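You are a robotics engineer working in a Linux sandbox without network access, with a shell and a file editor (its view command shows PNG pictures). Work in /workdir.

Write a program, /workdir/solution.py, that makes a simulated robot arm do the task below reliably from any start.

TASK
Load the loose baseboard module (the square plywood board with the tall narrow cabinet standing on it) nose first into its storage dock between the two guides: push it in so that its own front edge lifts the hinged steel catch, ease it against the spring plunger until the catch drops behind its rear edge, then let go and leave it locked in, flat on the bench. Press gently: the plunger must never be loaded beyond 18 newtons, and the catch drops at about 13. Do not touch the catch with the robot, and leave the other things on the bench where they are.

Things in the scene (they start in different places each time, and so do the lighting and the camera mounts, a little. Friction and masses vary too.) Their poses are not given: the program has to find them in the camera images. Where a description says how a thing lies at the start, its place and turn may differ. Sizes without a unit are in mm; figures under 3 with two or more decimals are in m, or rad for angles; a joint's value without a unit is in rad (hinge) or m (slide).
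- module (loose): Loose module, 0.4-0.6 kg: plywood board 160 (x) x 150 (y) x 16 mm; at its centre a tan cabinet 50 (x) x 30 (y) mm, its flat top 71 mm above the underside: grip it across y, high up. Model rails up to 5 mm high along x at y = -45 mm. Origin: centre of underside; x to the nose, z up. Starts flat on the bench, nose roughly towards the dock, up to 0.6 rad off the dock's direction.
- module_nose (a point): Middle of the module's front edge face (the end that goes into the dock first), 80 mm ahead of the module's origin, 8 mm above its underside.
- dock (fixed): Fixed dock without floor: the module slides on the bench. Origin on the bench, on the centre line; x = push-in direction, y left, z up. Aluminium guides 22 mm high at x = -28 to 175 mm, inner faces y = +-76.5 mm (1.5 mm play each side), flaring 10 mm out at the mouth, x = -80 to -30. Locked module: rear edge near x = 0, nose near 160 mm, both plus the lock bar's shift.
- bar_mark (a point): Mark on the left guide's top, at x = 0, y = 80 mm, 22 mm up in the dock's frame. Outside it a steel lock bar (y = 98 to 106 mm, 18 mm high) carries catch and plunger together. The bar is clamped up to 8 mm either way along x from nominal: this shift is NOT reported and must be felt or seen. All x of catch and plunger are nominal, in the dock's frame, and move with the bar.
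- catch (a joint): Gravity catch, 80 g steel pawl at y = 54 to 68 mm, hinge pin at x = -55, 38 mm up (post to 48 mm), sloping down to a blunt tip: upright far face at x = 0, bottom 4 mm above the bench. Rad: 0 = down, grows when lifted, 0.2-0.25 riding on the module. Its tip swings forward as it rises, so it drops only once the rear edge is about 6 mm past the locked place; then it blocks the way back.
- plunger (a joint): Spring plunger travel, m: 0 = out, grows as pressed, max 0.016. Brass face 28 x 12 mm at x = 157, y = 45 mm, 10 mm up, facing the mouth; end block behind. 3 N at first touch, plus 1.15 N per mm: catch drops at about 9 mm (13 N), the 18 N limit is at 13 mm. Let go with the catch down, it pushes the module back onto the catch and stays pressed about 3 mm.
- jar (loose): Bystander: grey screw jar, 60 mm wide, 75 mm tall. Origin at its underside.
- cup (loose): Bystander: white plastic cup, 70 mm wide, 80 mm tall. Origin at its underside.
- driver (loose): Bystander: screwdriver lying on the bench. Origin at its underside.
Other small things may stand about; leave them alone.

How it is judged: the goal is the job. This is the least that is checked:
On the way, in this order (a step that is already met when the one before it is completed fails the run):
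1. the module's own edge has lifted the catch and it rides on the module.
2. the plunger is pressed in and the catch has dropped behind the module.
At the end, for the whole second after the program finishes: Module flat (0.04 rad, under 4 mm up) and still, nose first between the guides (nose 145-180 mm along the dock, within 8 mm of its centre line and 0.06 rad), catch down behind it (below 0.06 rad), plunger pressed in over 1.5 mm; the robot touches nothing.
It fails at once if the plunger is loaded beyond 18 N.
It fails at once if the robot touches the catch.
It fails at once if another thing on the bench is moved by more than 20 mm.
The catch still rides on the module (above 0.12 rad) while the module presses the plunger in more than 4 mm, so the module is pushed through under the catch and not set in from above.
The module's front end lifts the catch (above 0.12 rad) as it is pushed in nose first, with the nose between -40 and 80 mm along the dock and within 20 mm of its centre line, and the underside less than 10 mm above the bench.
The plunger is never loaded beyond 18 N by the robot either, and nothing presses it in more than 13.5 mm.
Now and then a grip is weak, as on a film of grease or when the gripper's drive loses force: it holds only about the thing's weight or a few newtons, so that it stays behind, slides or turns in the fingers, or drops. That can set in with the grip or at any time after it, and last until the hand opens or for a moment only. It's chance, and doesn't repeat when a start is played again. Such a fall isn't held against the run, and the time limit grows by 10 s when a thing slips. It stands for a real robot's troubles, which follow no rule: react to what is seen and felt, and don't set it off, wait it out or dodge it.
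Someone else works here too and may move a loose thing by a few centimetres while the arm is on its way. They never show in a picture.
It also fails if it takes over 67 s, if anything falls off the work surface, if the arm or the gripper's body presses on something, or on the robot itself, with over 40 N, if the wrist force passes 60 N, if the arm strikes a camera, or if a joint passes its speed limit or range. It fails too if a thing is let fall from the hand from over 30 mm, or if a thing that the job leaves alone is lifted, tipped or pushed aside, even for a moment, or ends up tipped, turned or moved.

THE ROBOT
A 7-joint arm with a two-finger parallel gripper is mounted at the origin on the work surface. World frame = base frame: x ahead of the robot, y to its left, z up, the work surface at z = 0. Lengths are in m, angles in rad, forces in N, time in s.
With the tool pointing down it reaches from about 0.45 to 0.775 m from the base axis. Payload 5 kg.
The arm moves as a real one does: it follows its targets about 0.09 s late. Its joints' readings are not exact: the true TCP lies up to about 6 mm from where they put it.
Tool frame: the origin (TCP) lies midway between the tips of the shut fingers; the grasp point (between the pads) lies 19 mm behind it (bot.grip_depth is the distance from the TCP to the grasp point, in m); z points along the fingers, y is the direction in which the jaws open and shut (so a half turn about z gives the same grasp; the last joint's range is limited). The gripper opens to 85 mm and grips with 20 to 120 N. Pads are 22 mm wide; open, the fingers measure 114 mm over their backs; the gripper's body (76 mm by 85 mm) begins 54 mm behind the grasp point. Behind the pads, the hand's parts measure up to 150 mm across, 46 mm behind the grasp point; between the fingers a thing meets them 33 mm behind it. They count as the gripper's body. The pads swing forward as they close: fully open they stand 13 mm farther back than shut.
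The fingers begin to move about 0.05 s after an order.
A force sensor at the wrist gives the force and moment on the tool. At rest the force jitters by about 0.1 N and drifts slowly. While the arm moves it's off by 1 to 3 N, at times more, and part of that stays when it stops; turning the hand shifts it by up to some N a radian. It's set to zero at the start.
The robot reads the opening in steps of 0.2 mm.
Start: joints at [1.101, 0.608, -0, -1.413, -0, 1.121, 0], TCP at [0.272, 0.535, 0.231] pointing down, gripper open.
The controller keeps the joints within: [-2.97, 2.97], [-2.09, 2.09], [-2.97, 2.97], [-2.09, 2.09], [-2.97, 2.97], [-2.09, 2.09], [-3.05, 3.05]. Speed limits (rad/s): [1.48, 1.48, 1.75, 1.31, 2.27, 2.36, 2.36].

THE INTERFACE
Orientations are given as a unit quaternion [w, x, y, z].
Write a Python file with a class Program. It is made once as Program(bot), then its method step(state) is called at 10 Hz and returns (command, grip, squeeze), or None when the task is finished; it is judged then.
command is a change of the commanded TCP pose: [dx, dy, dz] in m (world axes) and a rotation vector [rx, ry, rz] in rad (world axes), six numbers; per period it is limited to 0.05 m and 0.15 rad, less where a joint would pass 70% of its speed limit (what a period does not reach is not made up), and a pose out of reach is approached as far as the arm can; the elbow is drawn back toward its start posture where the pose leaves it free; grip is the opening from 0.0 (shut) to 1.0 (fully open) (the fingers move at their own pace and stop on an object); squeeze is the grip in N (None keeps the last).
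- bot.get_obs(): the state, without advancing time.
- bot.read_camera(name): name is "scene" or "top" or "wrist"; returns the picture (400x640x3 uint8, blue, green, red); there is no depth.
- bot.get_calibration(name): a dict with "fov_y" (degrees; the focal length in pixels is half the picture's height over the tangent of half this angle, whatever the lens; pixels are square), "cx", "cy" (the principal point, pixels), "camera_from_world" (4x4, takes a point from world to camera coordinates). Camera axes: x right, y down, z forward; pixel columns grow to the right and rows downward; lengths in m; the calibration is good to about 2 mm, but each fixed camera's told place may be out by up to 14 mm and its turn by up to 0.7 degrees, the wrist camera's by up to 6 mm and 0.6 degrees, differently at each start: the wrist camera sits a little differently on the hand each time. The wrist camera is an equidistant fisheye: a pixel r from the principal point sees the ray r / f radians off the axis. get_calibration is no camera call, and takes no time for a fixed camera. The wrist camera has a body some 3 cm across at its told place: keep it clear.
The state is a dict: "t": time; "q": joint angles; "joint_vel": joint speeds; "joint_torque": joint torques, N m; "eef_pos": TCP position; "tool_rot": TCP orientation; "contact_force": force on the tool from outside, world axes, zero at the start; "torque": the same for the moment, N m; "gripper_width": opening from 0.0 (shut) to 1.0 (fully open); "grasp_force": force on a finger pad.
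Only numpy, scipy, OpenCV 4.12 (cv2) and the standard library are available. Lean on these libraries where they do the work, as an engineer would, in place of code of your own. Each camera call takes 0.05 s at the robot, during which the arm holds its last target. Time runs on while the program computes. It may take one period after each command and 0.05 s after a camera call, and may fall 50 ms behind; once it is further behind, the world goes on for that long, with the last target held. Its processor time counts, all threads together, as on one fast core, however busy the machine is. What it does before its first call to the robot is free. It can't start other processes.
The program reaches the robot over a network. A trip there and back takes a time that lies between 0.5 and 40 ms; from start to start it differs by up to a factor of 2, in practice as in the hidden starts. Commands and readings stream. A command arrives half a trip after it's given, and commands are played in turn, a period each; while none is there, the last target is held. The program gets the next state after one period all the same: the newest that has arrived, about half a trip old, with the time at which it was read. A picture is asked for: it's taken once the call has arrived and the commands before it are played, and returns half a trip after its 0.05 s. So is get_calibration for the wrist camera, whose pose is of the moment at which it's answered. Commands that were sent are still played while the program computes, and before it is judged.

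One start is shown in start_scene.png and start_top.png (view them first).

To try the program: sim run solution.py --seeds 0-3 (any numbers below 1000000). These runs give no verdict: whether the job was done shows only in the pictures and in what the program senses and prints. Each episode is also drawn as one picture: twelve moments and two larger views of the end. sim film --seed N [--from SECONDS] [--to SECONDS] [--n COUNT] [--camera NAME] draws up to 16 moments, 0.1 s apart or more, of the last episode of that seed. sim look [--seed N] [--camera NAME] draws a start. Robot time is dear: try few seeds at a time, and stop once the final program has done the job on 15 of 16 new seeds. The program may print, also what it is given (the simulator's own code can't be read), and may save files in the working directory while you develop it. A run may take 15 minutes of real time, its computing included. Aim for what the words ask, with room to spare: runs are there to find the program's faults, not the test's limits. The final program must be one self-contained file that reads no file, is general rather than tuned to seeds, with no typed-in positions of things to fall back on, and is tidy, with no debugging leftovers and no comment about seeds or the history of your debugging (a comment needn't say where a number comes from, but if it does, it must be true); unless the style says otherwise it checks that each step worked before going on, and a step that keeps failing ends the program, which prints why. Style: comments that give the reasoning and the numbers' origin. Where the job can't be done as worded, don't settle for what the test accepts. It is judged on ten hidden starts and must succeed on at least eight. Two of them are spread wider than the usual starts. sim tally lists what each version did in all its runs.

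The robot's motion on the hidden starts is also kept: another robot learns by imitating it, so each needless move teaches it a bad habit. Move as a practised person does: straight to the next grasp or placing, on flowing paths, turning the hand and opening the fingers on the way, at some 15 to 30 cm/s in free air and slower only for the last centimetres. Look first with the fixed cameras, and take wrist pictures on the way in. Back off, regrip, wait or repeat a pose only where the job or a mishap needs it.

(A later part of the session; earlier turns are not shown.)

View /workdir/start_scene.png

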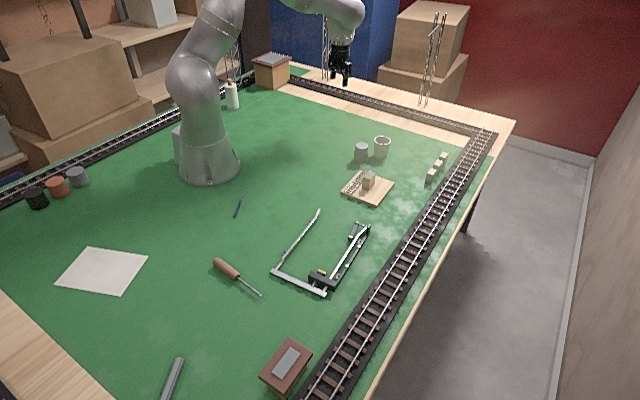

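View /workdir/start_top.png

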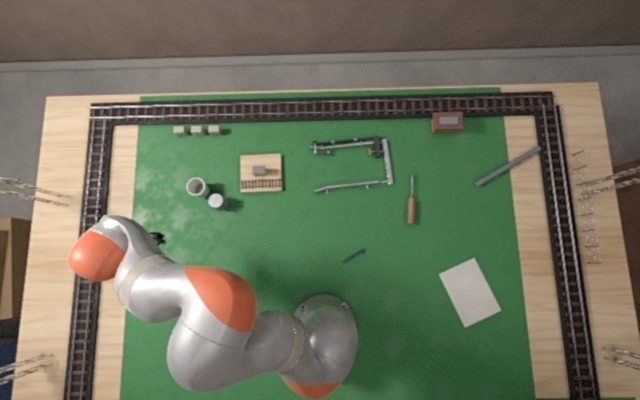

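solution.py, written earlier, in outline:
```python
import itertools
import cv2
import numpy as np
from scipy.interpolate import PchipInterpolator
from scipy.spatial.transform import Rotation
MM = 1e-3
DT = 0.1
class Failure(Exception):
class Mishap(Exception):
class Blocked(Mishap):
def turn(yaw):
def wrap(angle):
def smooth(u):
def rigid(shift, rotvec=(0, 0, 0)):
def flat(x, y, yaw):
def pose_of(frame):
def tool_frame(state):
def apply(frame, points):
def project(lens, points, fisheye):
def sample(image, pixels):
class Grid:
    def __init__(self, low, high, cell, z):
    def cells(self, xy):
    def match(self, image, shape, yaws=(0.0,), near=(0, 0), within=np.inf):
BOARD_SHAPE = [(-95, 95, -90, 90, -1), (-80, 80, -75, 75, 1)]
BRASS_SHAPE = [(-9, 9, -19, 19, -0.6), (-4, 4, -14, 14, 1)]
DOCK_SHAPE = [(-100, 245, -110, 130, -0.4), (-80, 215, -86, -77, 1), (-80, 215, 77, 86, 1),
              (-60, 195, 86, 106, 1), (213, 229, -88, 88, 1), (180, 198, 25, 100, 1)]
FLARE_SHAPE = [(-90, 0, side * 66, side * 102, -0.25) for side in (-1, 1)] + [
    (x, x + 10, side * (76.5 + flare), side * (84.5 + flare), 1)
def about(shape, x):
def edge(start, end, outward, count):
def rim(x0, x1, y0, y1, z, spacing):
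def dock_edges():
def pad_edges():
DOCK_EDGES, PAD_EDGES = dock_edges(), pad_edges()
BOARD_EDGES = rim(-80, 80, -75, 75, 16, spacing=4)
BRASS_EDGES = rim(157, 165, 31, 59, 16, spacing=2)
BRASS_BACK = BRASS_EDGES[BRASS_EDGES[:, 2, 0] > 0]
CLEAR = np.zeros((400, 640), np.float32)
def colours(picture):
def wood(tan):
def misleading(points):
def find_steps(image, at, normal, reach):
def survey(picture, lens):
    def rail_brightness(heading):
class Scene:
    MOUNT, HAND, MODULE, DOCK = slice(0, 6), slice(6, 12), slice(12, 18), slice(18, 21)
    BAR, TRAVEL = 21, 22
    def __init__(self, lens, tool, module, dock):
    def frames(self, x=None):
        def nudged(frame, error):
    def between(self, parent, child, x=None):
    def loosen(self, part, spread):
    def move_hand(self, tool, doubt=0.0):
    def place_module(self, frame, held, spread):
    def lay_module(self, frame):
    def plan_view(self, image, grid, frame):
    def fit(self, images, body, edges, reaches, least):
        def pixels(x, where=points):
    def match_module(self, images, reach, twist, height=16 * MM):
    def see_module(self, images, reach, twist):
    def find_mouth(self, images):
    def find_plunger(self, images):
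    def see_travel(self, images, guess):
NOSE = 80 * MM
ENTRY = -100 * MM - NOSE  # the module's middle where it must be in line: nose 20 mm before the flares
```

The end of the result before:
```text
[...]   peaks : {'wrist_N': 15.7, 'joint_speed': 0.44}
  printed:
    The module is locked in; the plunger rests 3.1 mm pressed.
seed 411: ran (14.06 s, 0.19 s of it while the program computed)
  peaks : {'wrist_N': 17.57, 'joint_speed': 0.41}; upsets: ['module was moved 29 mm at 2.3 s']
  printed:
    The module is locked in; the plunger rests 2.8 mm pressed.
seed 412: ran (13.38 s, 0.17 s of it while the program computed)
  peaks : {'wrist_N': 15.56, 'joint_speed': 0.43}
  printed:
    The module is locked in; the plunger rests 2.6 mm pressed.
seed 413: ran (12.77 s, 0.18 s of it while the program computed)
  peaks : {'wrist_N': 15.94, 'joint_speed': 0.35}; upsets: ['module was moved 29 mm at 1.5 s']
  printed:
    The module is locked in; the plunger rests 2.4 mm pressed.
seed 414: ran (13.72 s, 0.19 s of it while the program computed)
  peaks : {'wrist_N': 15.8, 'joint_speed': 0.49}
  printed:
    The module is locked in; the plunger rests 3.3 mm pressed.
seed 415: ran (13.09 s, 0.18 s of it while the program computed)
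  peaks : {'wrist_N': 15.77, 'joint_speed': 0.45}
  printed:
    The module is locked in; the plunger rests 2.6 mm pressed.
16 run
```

```bash
cd /workdir && sim tally | tail -8; sim film --seed 405 --from 5.4 --to 7.6 --n 12 --camera wrist; grep -E 'seed (405|411) drawn' final3.txt; awk 'length>112' solution.py
```

```text
version 14, fault.py: 2 runs, on seeds 10,41; peak wrist force 16 N, highest fall 1 mm, largest shift of a thing to be left alone 0 mm
version 15, dev.py: 7 runs, on seeds 0,68,85,87,151,156,204; peak wrist force 27 N, highest fall 0 mm, largest shift of a thing to be left alone 0 mm
version 16, solution.py: 8 runs, on seeds 200-207; peak wrist force 28 N, highest fall 0 mm, largest shift of a thing to be left alone 0 mm
version 17, dev.py: 1 runs, on seeds 204; peak wrist force 15 N, highest fall 0 mm, largest shift of a thing to be left alone 0 mm
version 18, solution.py: 16 runs, on seeds 300-315; peak wrist force 16 N, highest fall 1 mm, largest shift of a thing to be left alone 0 mm
version 19, dev.py: 1 runs, on seeds 300; peak wrist force 15 N, highest fall 0 mm, largest shift of a thing to be left alone 0 mm
version 20, dev.py: 3 runs, on seeds 300,303,313; peak wrist force 16 N, highest fall 0 mm, largest shift of a thing to be left alone 0 mm
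version 21, solution.py as it stands: 16 runs, on seeds 400-415; peak wrist force 18 N, highest fall 0 mm, largest shift of a thing to be left alone 1 mm
picture: /workdir/pics/part_0_405.png
seed 405 drawn, picture: /workdir/pics/film_99_405.png
seed 411 drawn, picture: /workdir/pics/film_99_411.png
    return min(np.sqrt(speed ** 2 + 2 * 0.3 * max(begin - nose, 0)) for begin, end, speed in zones if nose < end)
```

View /workdir/pics/part_0_405.png

View /workdir/pics/film_99_411.png

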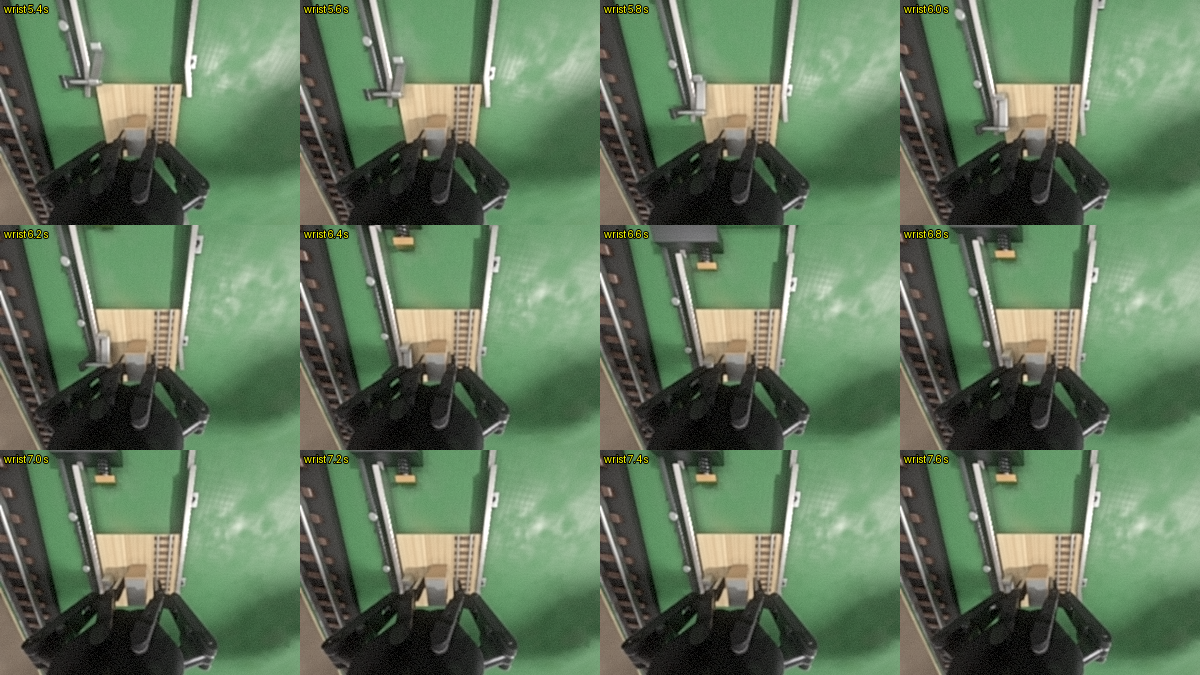

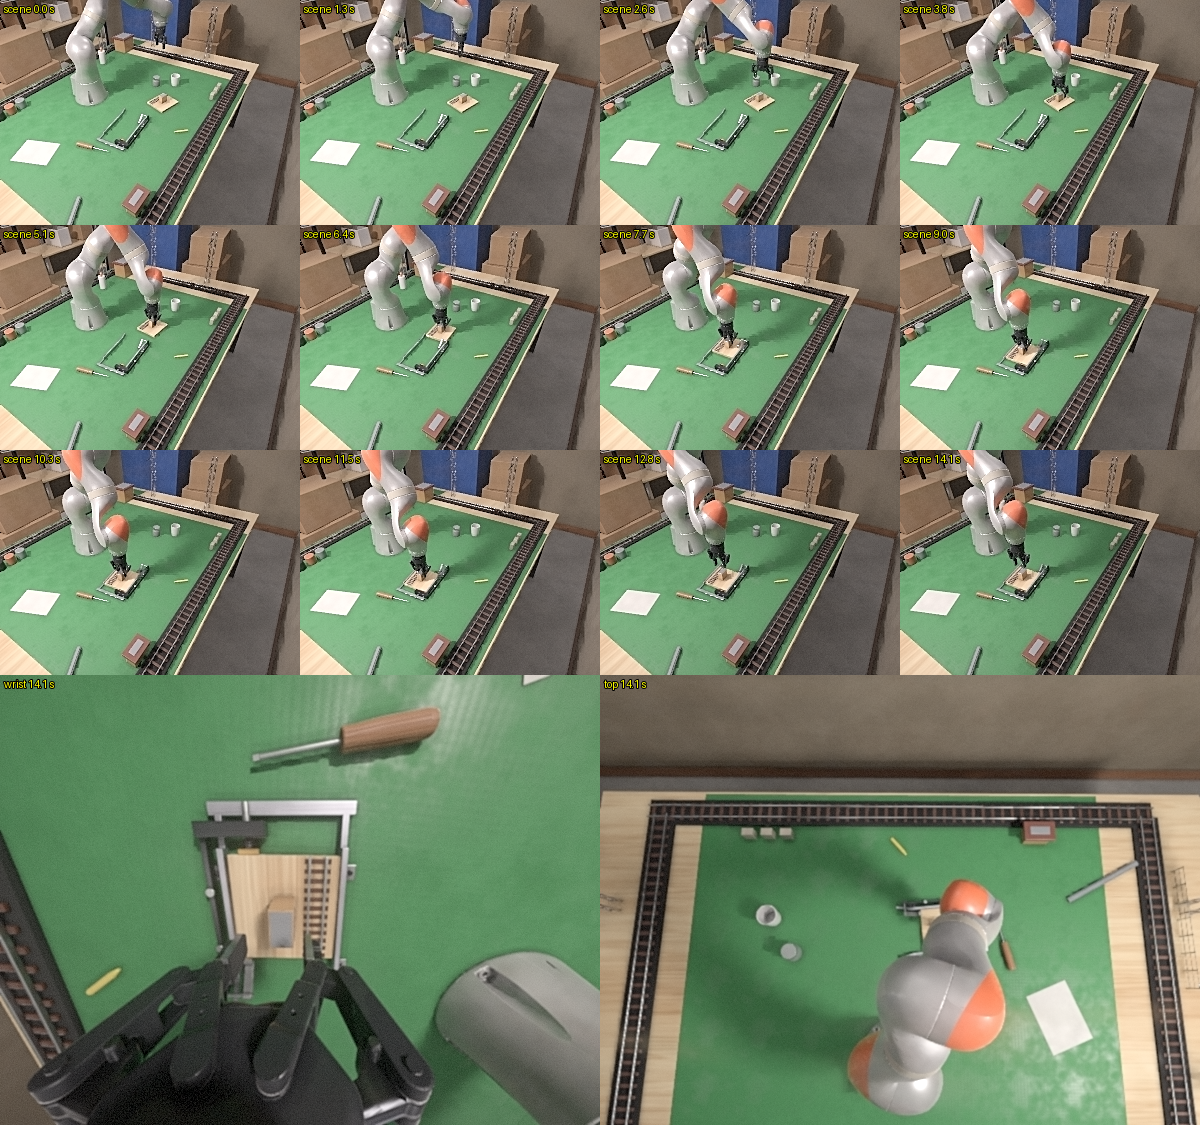

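```bash
cd /workdir && sim tally --help 2>&1 | head; python3 - <<'E'
import cv2,numpy as np,glob
t=[]
for s in range(400,416):
    im=cv2.imread(glob.glob(f'pics/film_*_{s}.png')[0])
    a=np.hstack([im[40:170,90:270],im[265:395,90:270],im[265:395,390:570]])
    a=cv2.resize(a,None,fx=1.2,fy=1.2); cv2.putText(a,str(s),(3,16),0,.6,(0,255,255),2); t.append(a)
t+= [np.zeros_like(t[0])]*2
cv2.imwrite('looks/sheet.png',np.vstack([np.hstack(t[i:i+3]) for i in range(0,18,3)]))
E
```

View /workdir/looks/sheet.png

```text
usage: sim tally [-h] [program]

positional arguments:
  program

options:
  -h, --help  show this help message and exit
```

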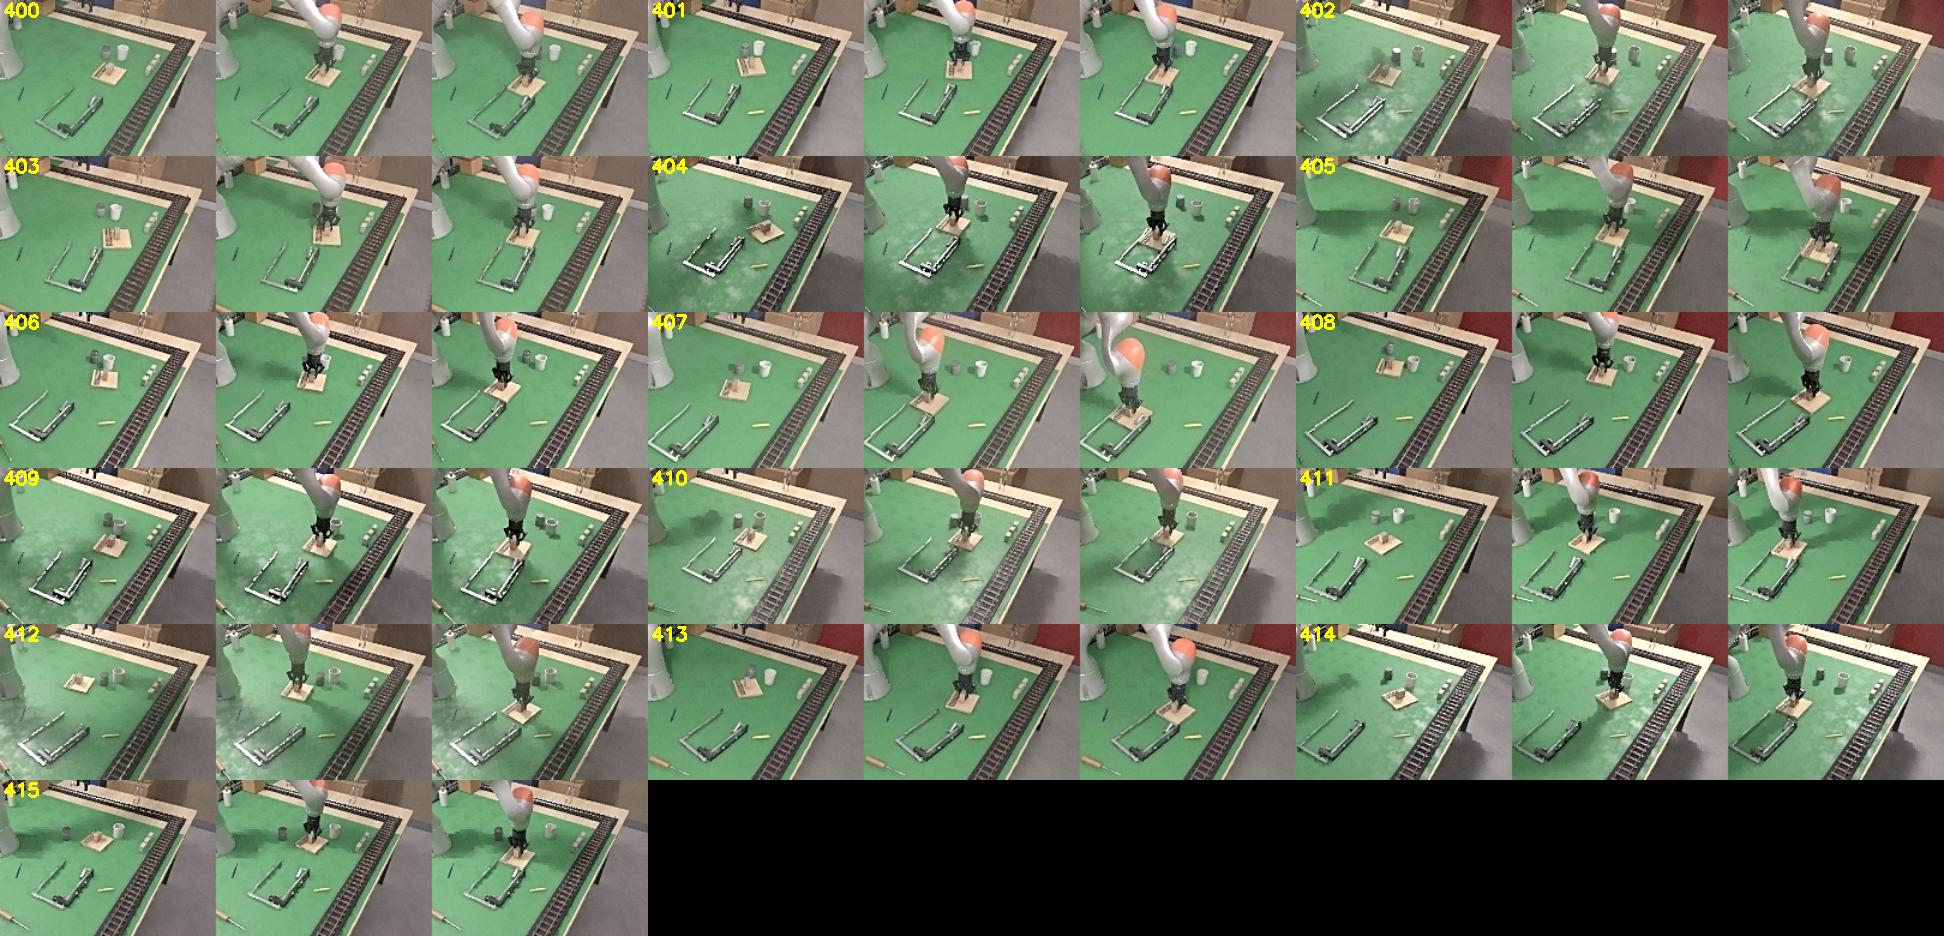

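```bash
cd /workdir && sim film --seed 412 --from 3.6 --to 5.8 --n 12 --camera wrist
```

```text
picture: /workdir/pics/part_1_412.png
```

View /workdir/pics/part_1_412.png

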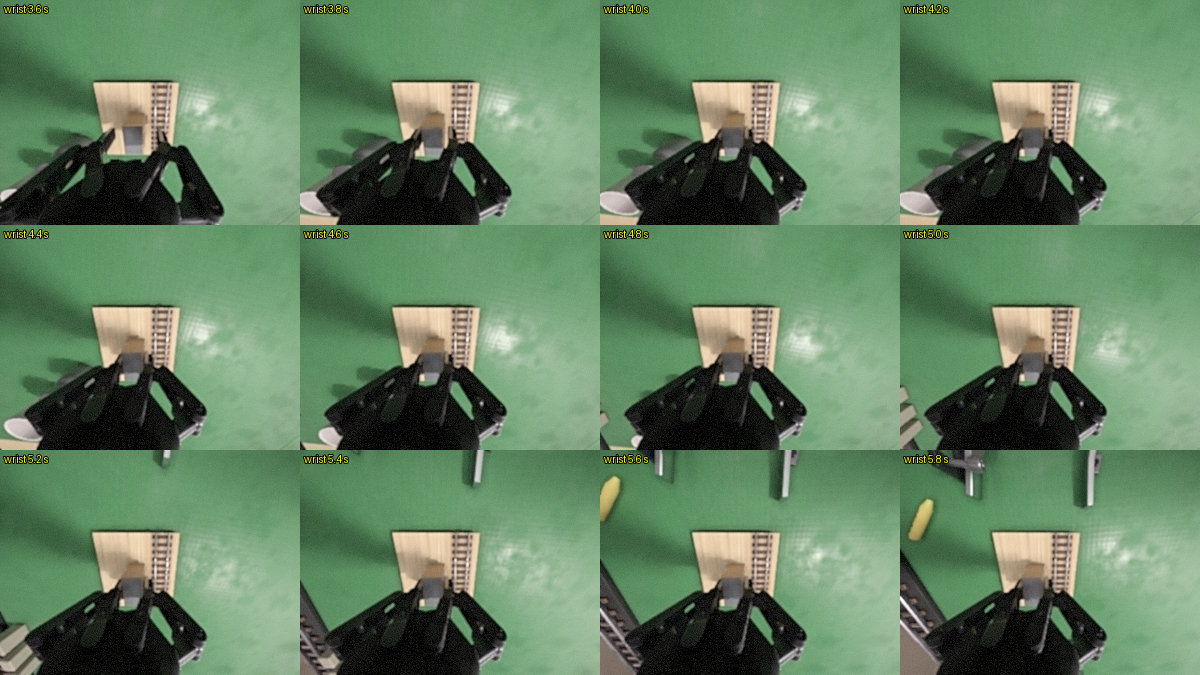

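```bash
cd /workdir && cat > p5.py <<'E'


_pp = plan_path
def plan_path(start, room, dock):
    p = _pp(start, room, dock)
    pickle.dump((start, room, dock, p, PROG.top_bare, PROG.near_view, PROG.scene.__dict__), open('/workdir/data/plan_%d.pkl' % os.getpid(), 'wb'))
    return p
_R = Program
class Program(_R):
    def __init__(s, bot):
        global PROG; PROG = s; super().__init__(bot)
    def step(s, st):
        return None if st['t'] > 7 else super().step(st)
E
cat solution.py p3_dev.py p5.py > dev.py; sim run dev.py --seeds 412 | cut -c1-150; sim tally | tail -2
cat > pv.py <<'E'
import pickle,sys
from solution import *
start,room,dock,p,tb,nv,sd=pickle.load(open(sys.argv[1],'rb'))
im=np.dstack([np.uint8(np.clip(tb,0,1)*160)]*3); im[room==0]=(0,0,255)
im=cv2.resize(im,None,fx=3,fy=3,interpolation=cv2.INTER_NEAREST); g=[]
for x,y,w in p:
    o=OUTLINE@turn(w).T+(x,y); g.append(sample(room,FLOOR.cells(o)[None]).min())
    c=np.array([[80,75],[80,-75],[-80,-75],[-80,75]])*MM@turn(w).T+(x,y)
    cv2.polylines(im,[np.int32(FLOOR.cells(c)*3+1)],True,(0,255,255),1)
print((np.array(g)*1e3).round(0)); cv2.imwrite('looks/plan.png',im)
E
python3 pv.py $(ls -t data/plan_* | head -1)
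```

View /workdir/looks/plan.png

```text
seed 412: ran (8.39 s, 0.19 s of it while the program computed)
  peaks (forces smoothed over 0.04 s; joint_speed as a share of its limit): {'wrist_N': 8.32, 'joint_speed': 0.43}
  printed:
    pic  0.38 mod[-262.3 -216.0  0.0  400.0] depth -443.2 brass 0.0 F [0.1 0.2 0.1] inhand [-174.4  185.9  231.3] hand+
    pic  2.06 mod[-262.8 -221.2  0.0  332.8] depth -438.9 brass 0.0 F [ 2.9  1.3 -1.4] inhand [ 58.   49.9 158.4] module+
    pic  2.74 mod[-262.9 -220.2 -0.0  332.5] depth -439.0 brass 0.0 F [ 0.6 -0.  -1.3] inhand [  5.9  -1.5 112.5] module+
    pic  3.42 mod[-262.9 -219.5 -0.0  330.5] depth -438.9 brass 0.0 F [-2.  -0.7 -1.4] inhand [-0.2 -0.5 53.1] module+
    pic  4.11 mod[-262.5 -219.5 -0.0  329.9] depth -438.4 brass 0.0 F [ 0.5 -0.2  6.7] inhand [-0.1 -0.2 36.3] module+
    pic  4.69 mod[-225.1 -182.0  2.9  329.1] depth -401.0 brass 0.0 F [ 3.8  4.7 -5.3] inhand [-0.1 -0.1 36.3] module+
    pic  6.17 mod[-104.2   -1.8  2.1   22.0] depth -262.2 brass 0.0 F [ 2.1  0.  -6.2] inhand [-0.1 -0.1 36.3] module+ dock+ mouth [  8.   -2.  -19.4]
    pic  6.76 mod[ -61.8   -0.6  1.8    2.3] depth -219.0 brass 0.0 F [ 2.2  0.5 -5. ] inhand [-0.   0.1 36.2] module+ dock+
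seed 412 drawn, picture: /workdir/pics/film_100_412.png
1 run
version 21, solution.py as it stands: 16 runs, on seeds 400-415; peak wrist force 18 N, highest fall 0 mm, largest shift of a thing to be left alone 1 mm
version 22, dev.py: 1 runs, on seeds 412; peak wrist force 8 N, highest fall 0 mm, largest shift of a thing to be left alone 0 mm
[27. 32. 29. 25. 18. 15. 18. 26. 36. 48. 59. 71. 82. 79. 71. 64. 57. 51.
 46. 41. 38. 34. 31. 27. 24.]
```

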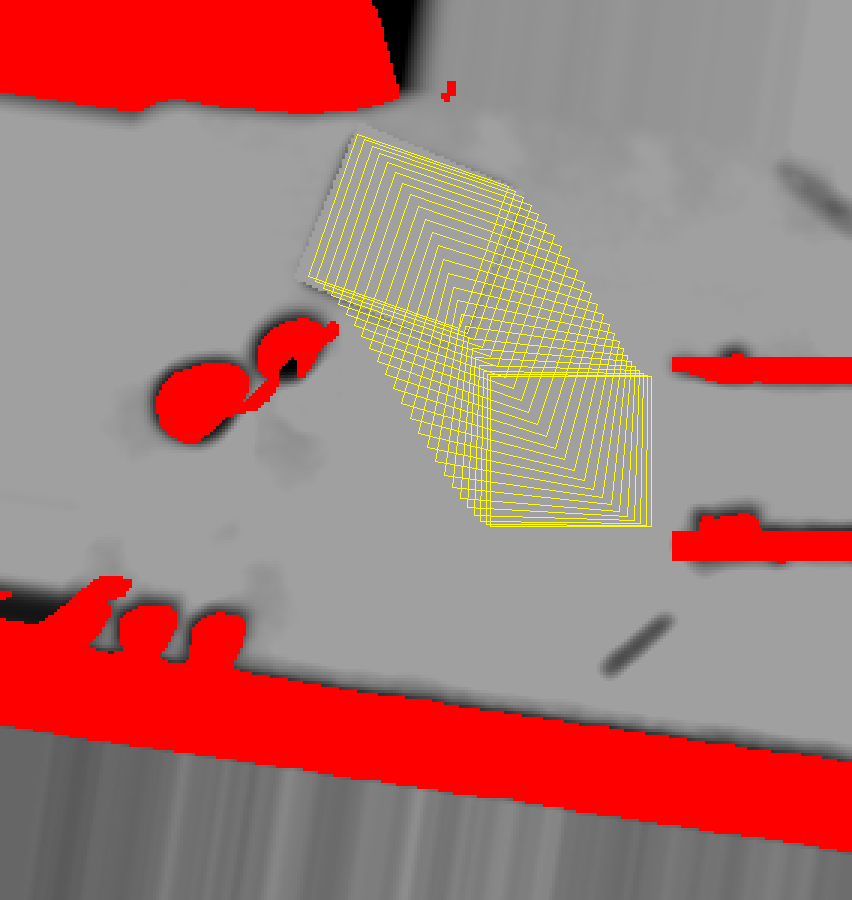

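```bash
cd /workdir && for s in 401 406 408 409 413 415; do sim film --seed $s --from 3.6 --to 5.4 --n 4 --camera top; done; python3 -c "
import cv2,glob
for f in sorted(glob.glob('pics/part_*_4[01]*.png')): print(f,cv2.imread(f).shape)"
```

```text
picture: /workdir/pics/part_2_401.png
picture: /workdir/pics/part_3_406.png
picture: /workdir/pics/part_4_408.png
picture: /workdir/pics/part_5_409.png
picture: /workdir/pics/part_6_413.png
picture: /workdir/pics/part_7_415.png
pics/part_0_405.png (675, 1200, 3)
pics/part_1_412.png (675, 1200, 3)
pics/part_2_401.png (900, 1200, 3)
pics/part_3_406.png (900, 1200, 3)
pics/part_4_408.png (900, 1200, 3)
pics/part_5_409.png (900, 1200, 3)
pics/part_6_413.png (900, 1200, 3)
pics/part_7_415.png (900, 1200, 3)
```

```bash
cd /workdir && python3 - <<'E'
import cv2,numpy as np,subprocess,re
rows=[]
for s in range(400,416):
    o=subprocess.run(f'sim film --seed {s} --from 0 --to 12 --n 2 --camera top',shell=True,capture_output=True,text=True).stdout
    im=cv2.imread(o.split()[-1]); a,b=im[:450,:600].astype(np.float32),im[:450,600:].astype(np.float32)
    d=np.abs(cv2.GaussianBlur(a-b,(0,0),1)).max(axis=2)
    c=(slice(170,330),slice(100,250))
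    t=np.hstack([a[c],np.dstack([np.clip(d[c]*6,0,255)]*3)]).astype(np.uint8); t=cv2.resize(t,None,fx=1.5,fy=1.5)
    cv2.putText(t,str(s),(3,16),0,.6,(0,255,255),2); rows.append(t)
cv2.imwrite('looks/sheet.png',np.vstack([np.hstack(rows[i:i+4]) for i in range(0,16,4)]))
E
```

View /workdir/looks/sheet.png

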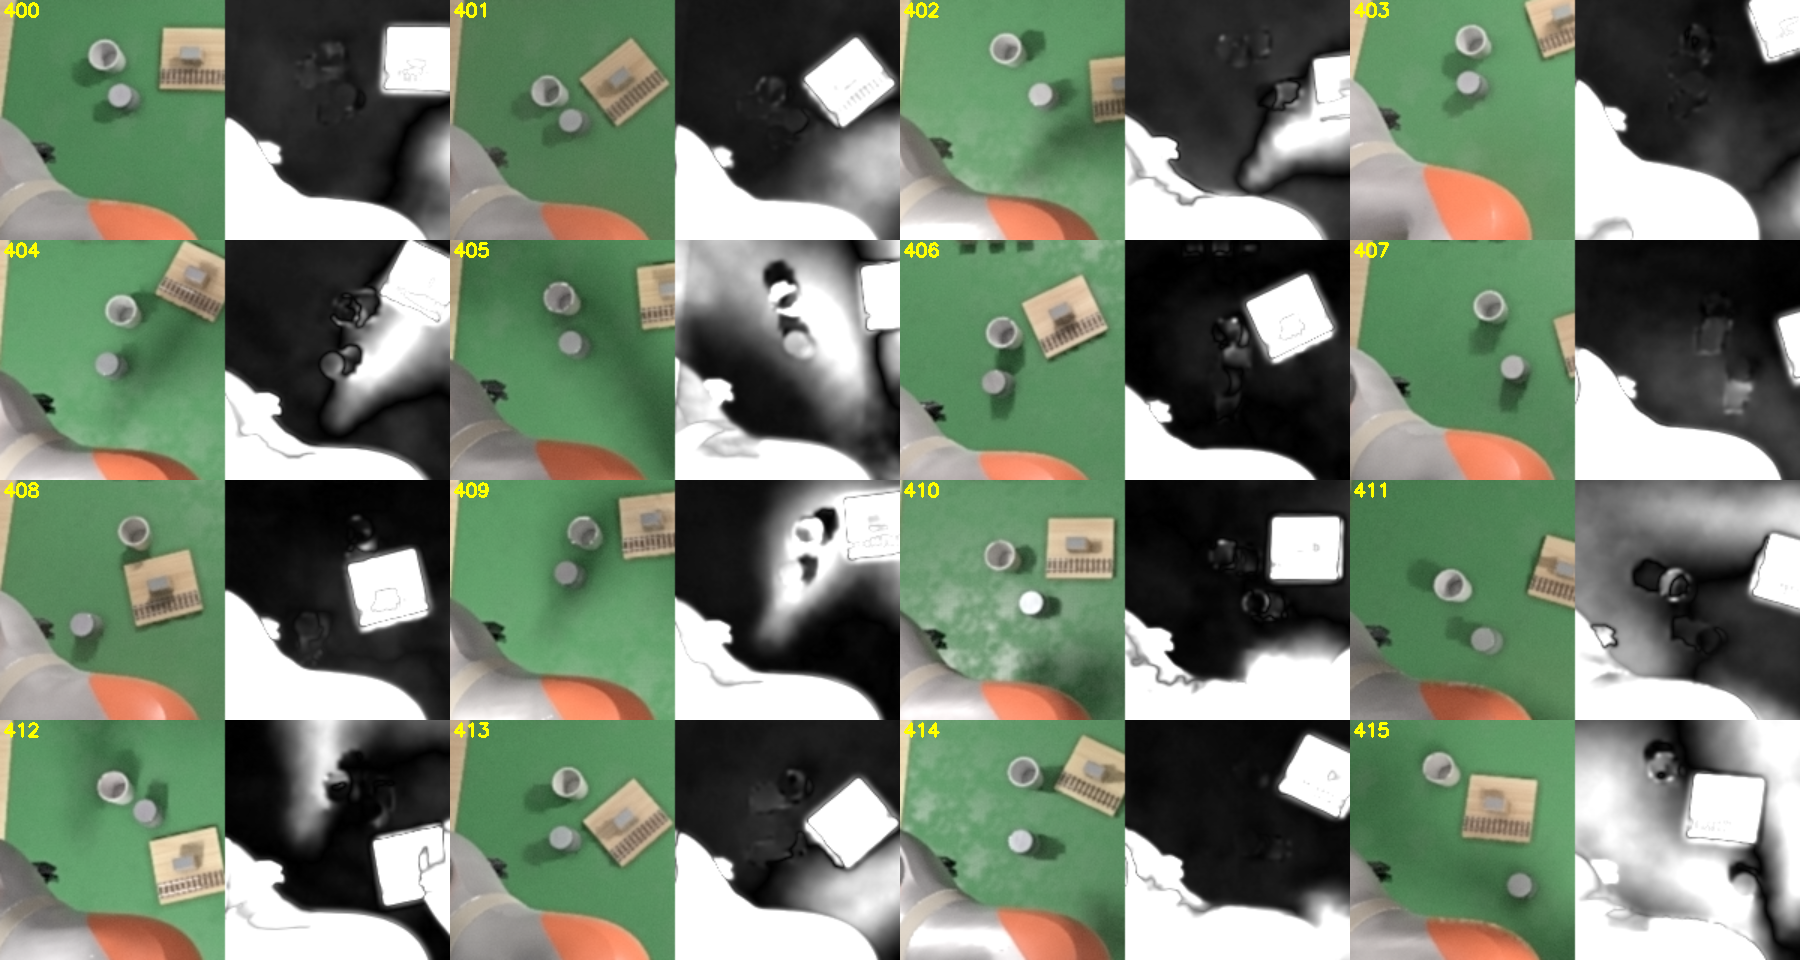

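```bash
cd /workdir && sim run dev.py --seeds 408 | cut -c1-150; sim tally | tail -1; python3 pv.py $(ls -t data/plan_* | head -1); sim film --seed 408 --from 2.6 --to 5.2 --n 12 --camera wrist
```

View /workdir/looks/plan.png

```text
seed 408: ran (8.46 s, 0.19 s of it while the program computed)
  peaks (forces smoothed over 0.04 s; joint_speed as a share of its limit): {'wrist_N': 7.73, 'joint_speed': 0.41}; upsets: ['module was moved 26 mm a
  printed:
    pic  0.37 mod[-387.7 -149.5  0.0  485.0] depth -574.9 brass 0.0 F [ 0.  -0.1  0.2] inhand [-81.1 249.  231.3] hand+
    pic  2.05 mod[-389.0 -124.6  0.0  469.7] depth -575.1 brass 0.0 F [ 2.9  3.  -1.4] inhand [ 98.5   5.4 155.4] module+
    pic  2.73 mod[-391.3 -124.4  0.0  477.6] depth -577.9 brass 0.0 F [ 0.1  0.5 -2.6] inhand [  2.9  -4.7 108.7] module+
    pic  3.41 mod[-391.3 -123.6 -0.1  476.8] depth -577.9 brass 0.0 F [-0.3 -1.  -1.5] inhand [-0.  -0.7 49.3] module+
    pic  4.08 mod[-390.8 -123.4  0.1  478.0] depth -577.5 brass 0.0 F [0.  0.3 3.3] inhand [ 0.  -0.4 36. ] module+
    pic  4.67 mod[-336.3 -119.4  2.8  458.8] depth -521.6 brass 0.0 F [ 6.4  1.5 -6.2] inhand [ 0.  -0.4 36. ] module+
    pic  6.35 mod[ -93.4   -3.1  2.4   16.0] depth -251.1 brass 0.0 F [ 1.8  0.7 -5.5] inhand [ 0.  -0.4 36. ] module+ dock+ mouth [ -3.4   0.6 -13.2]
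    pic  7.03 mod[ -51.2   -0.3  1.7    0.2] depth -208.2 brass 0.0 F [ 3.8  1.1 -5.9] inhand [ 0.  -0.3 36. ] module+ dock+
seed 408 drawn, picture: /workdir/pics/film_101_408.png
1 run
version 22, dev.py: 2 runs, on seeds 408,412; peak wrist force 8 N, highest fall 0 mm, largest shift of a thing to be left alone 0 mm
[  8.  18.  25.  31.  40.  54.  69.  82.  95. 108. 123. 127. 118. 109.
 100.  93.  86.  78.  72.  65.  57.  50.  42.  33.  24.]
picture: /workdir/pics/part_24_408.png
```

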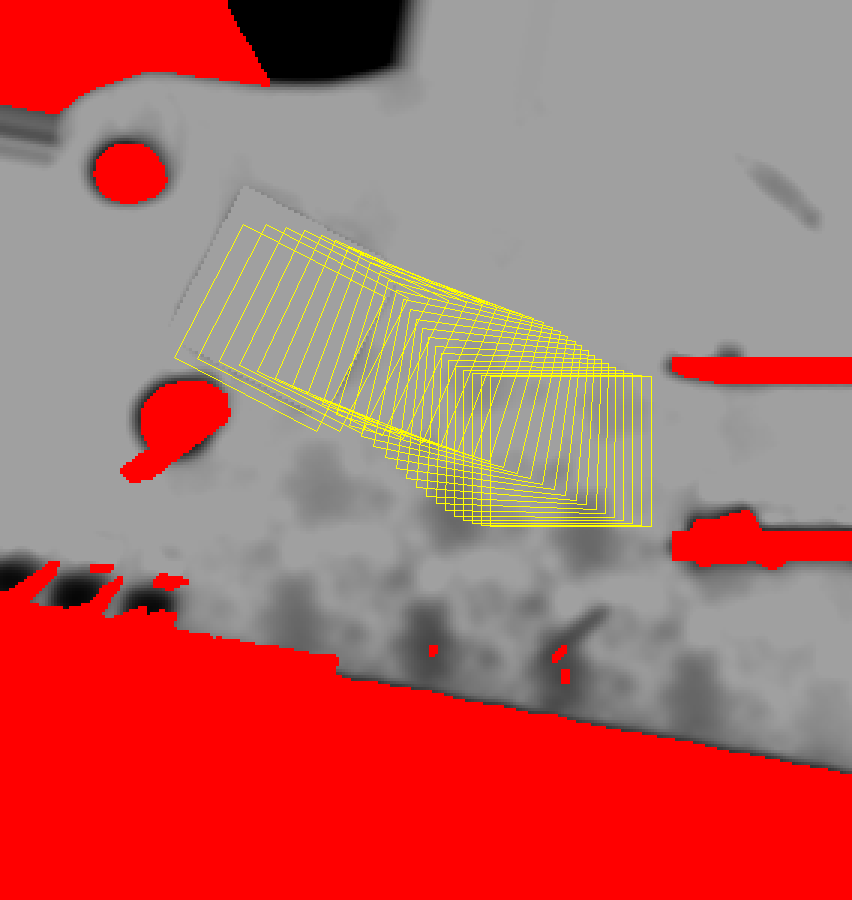

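```bash
cd /workdir && md5sum solution.py && sim tally | grep 'as it stands'; grep -n -i -E 'seed|debug|open\(|pickle|todo' solution.py
```

```text
3c1ed4ce6081af797d9cdad637b6d360  solution.py
version 21, solution.py as it stands: 16 runs, on seeds 400-415; peak wrist force 18 N, highest fall 0 mm, largest shift of a thing to be left alone 1 mm
```

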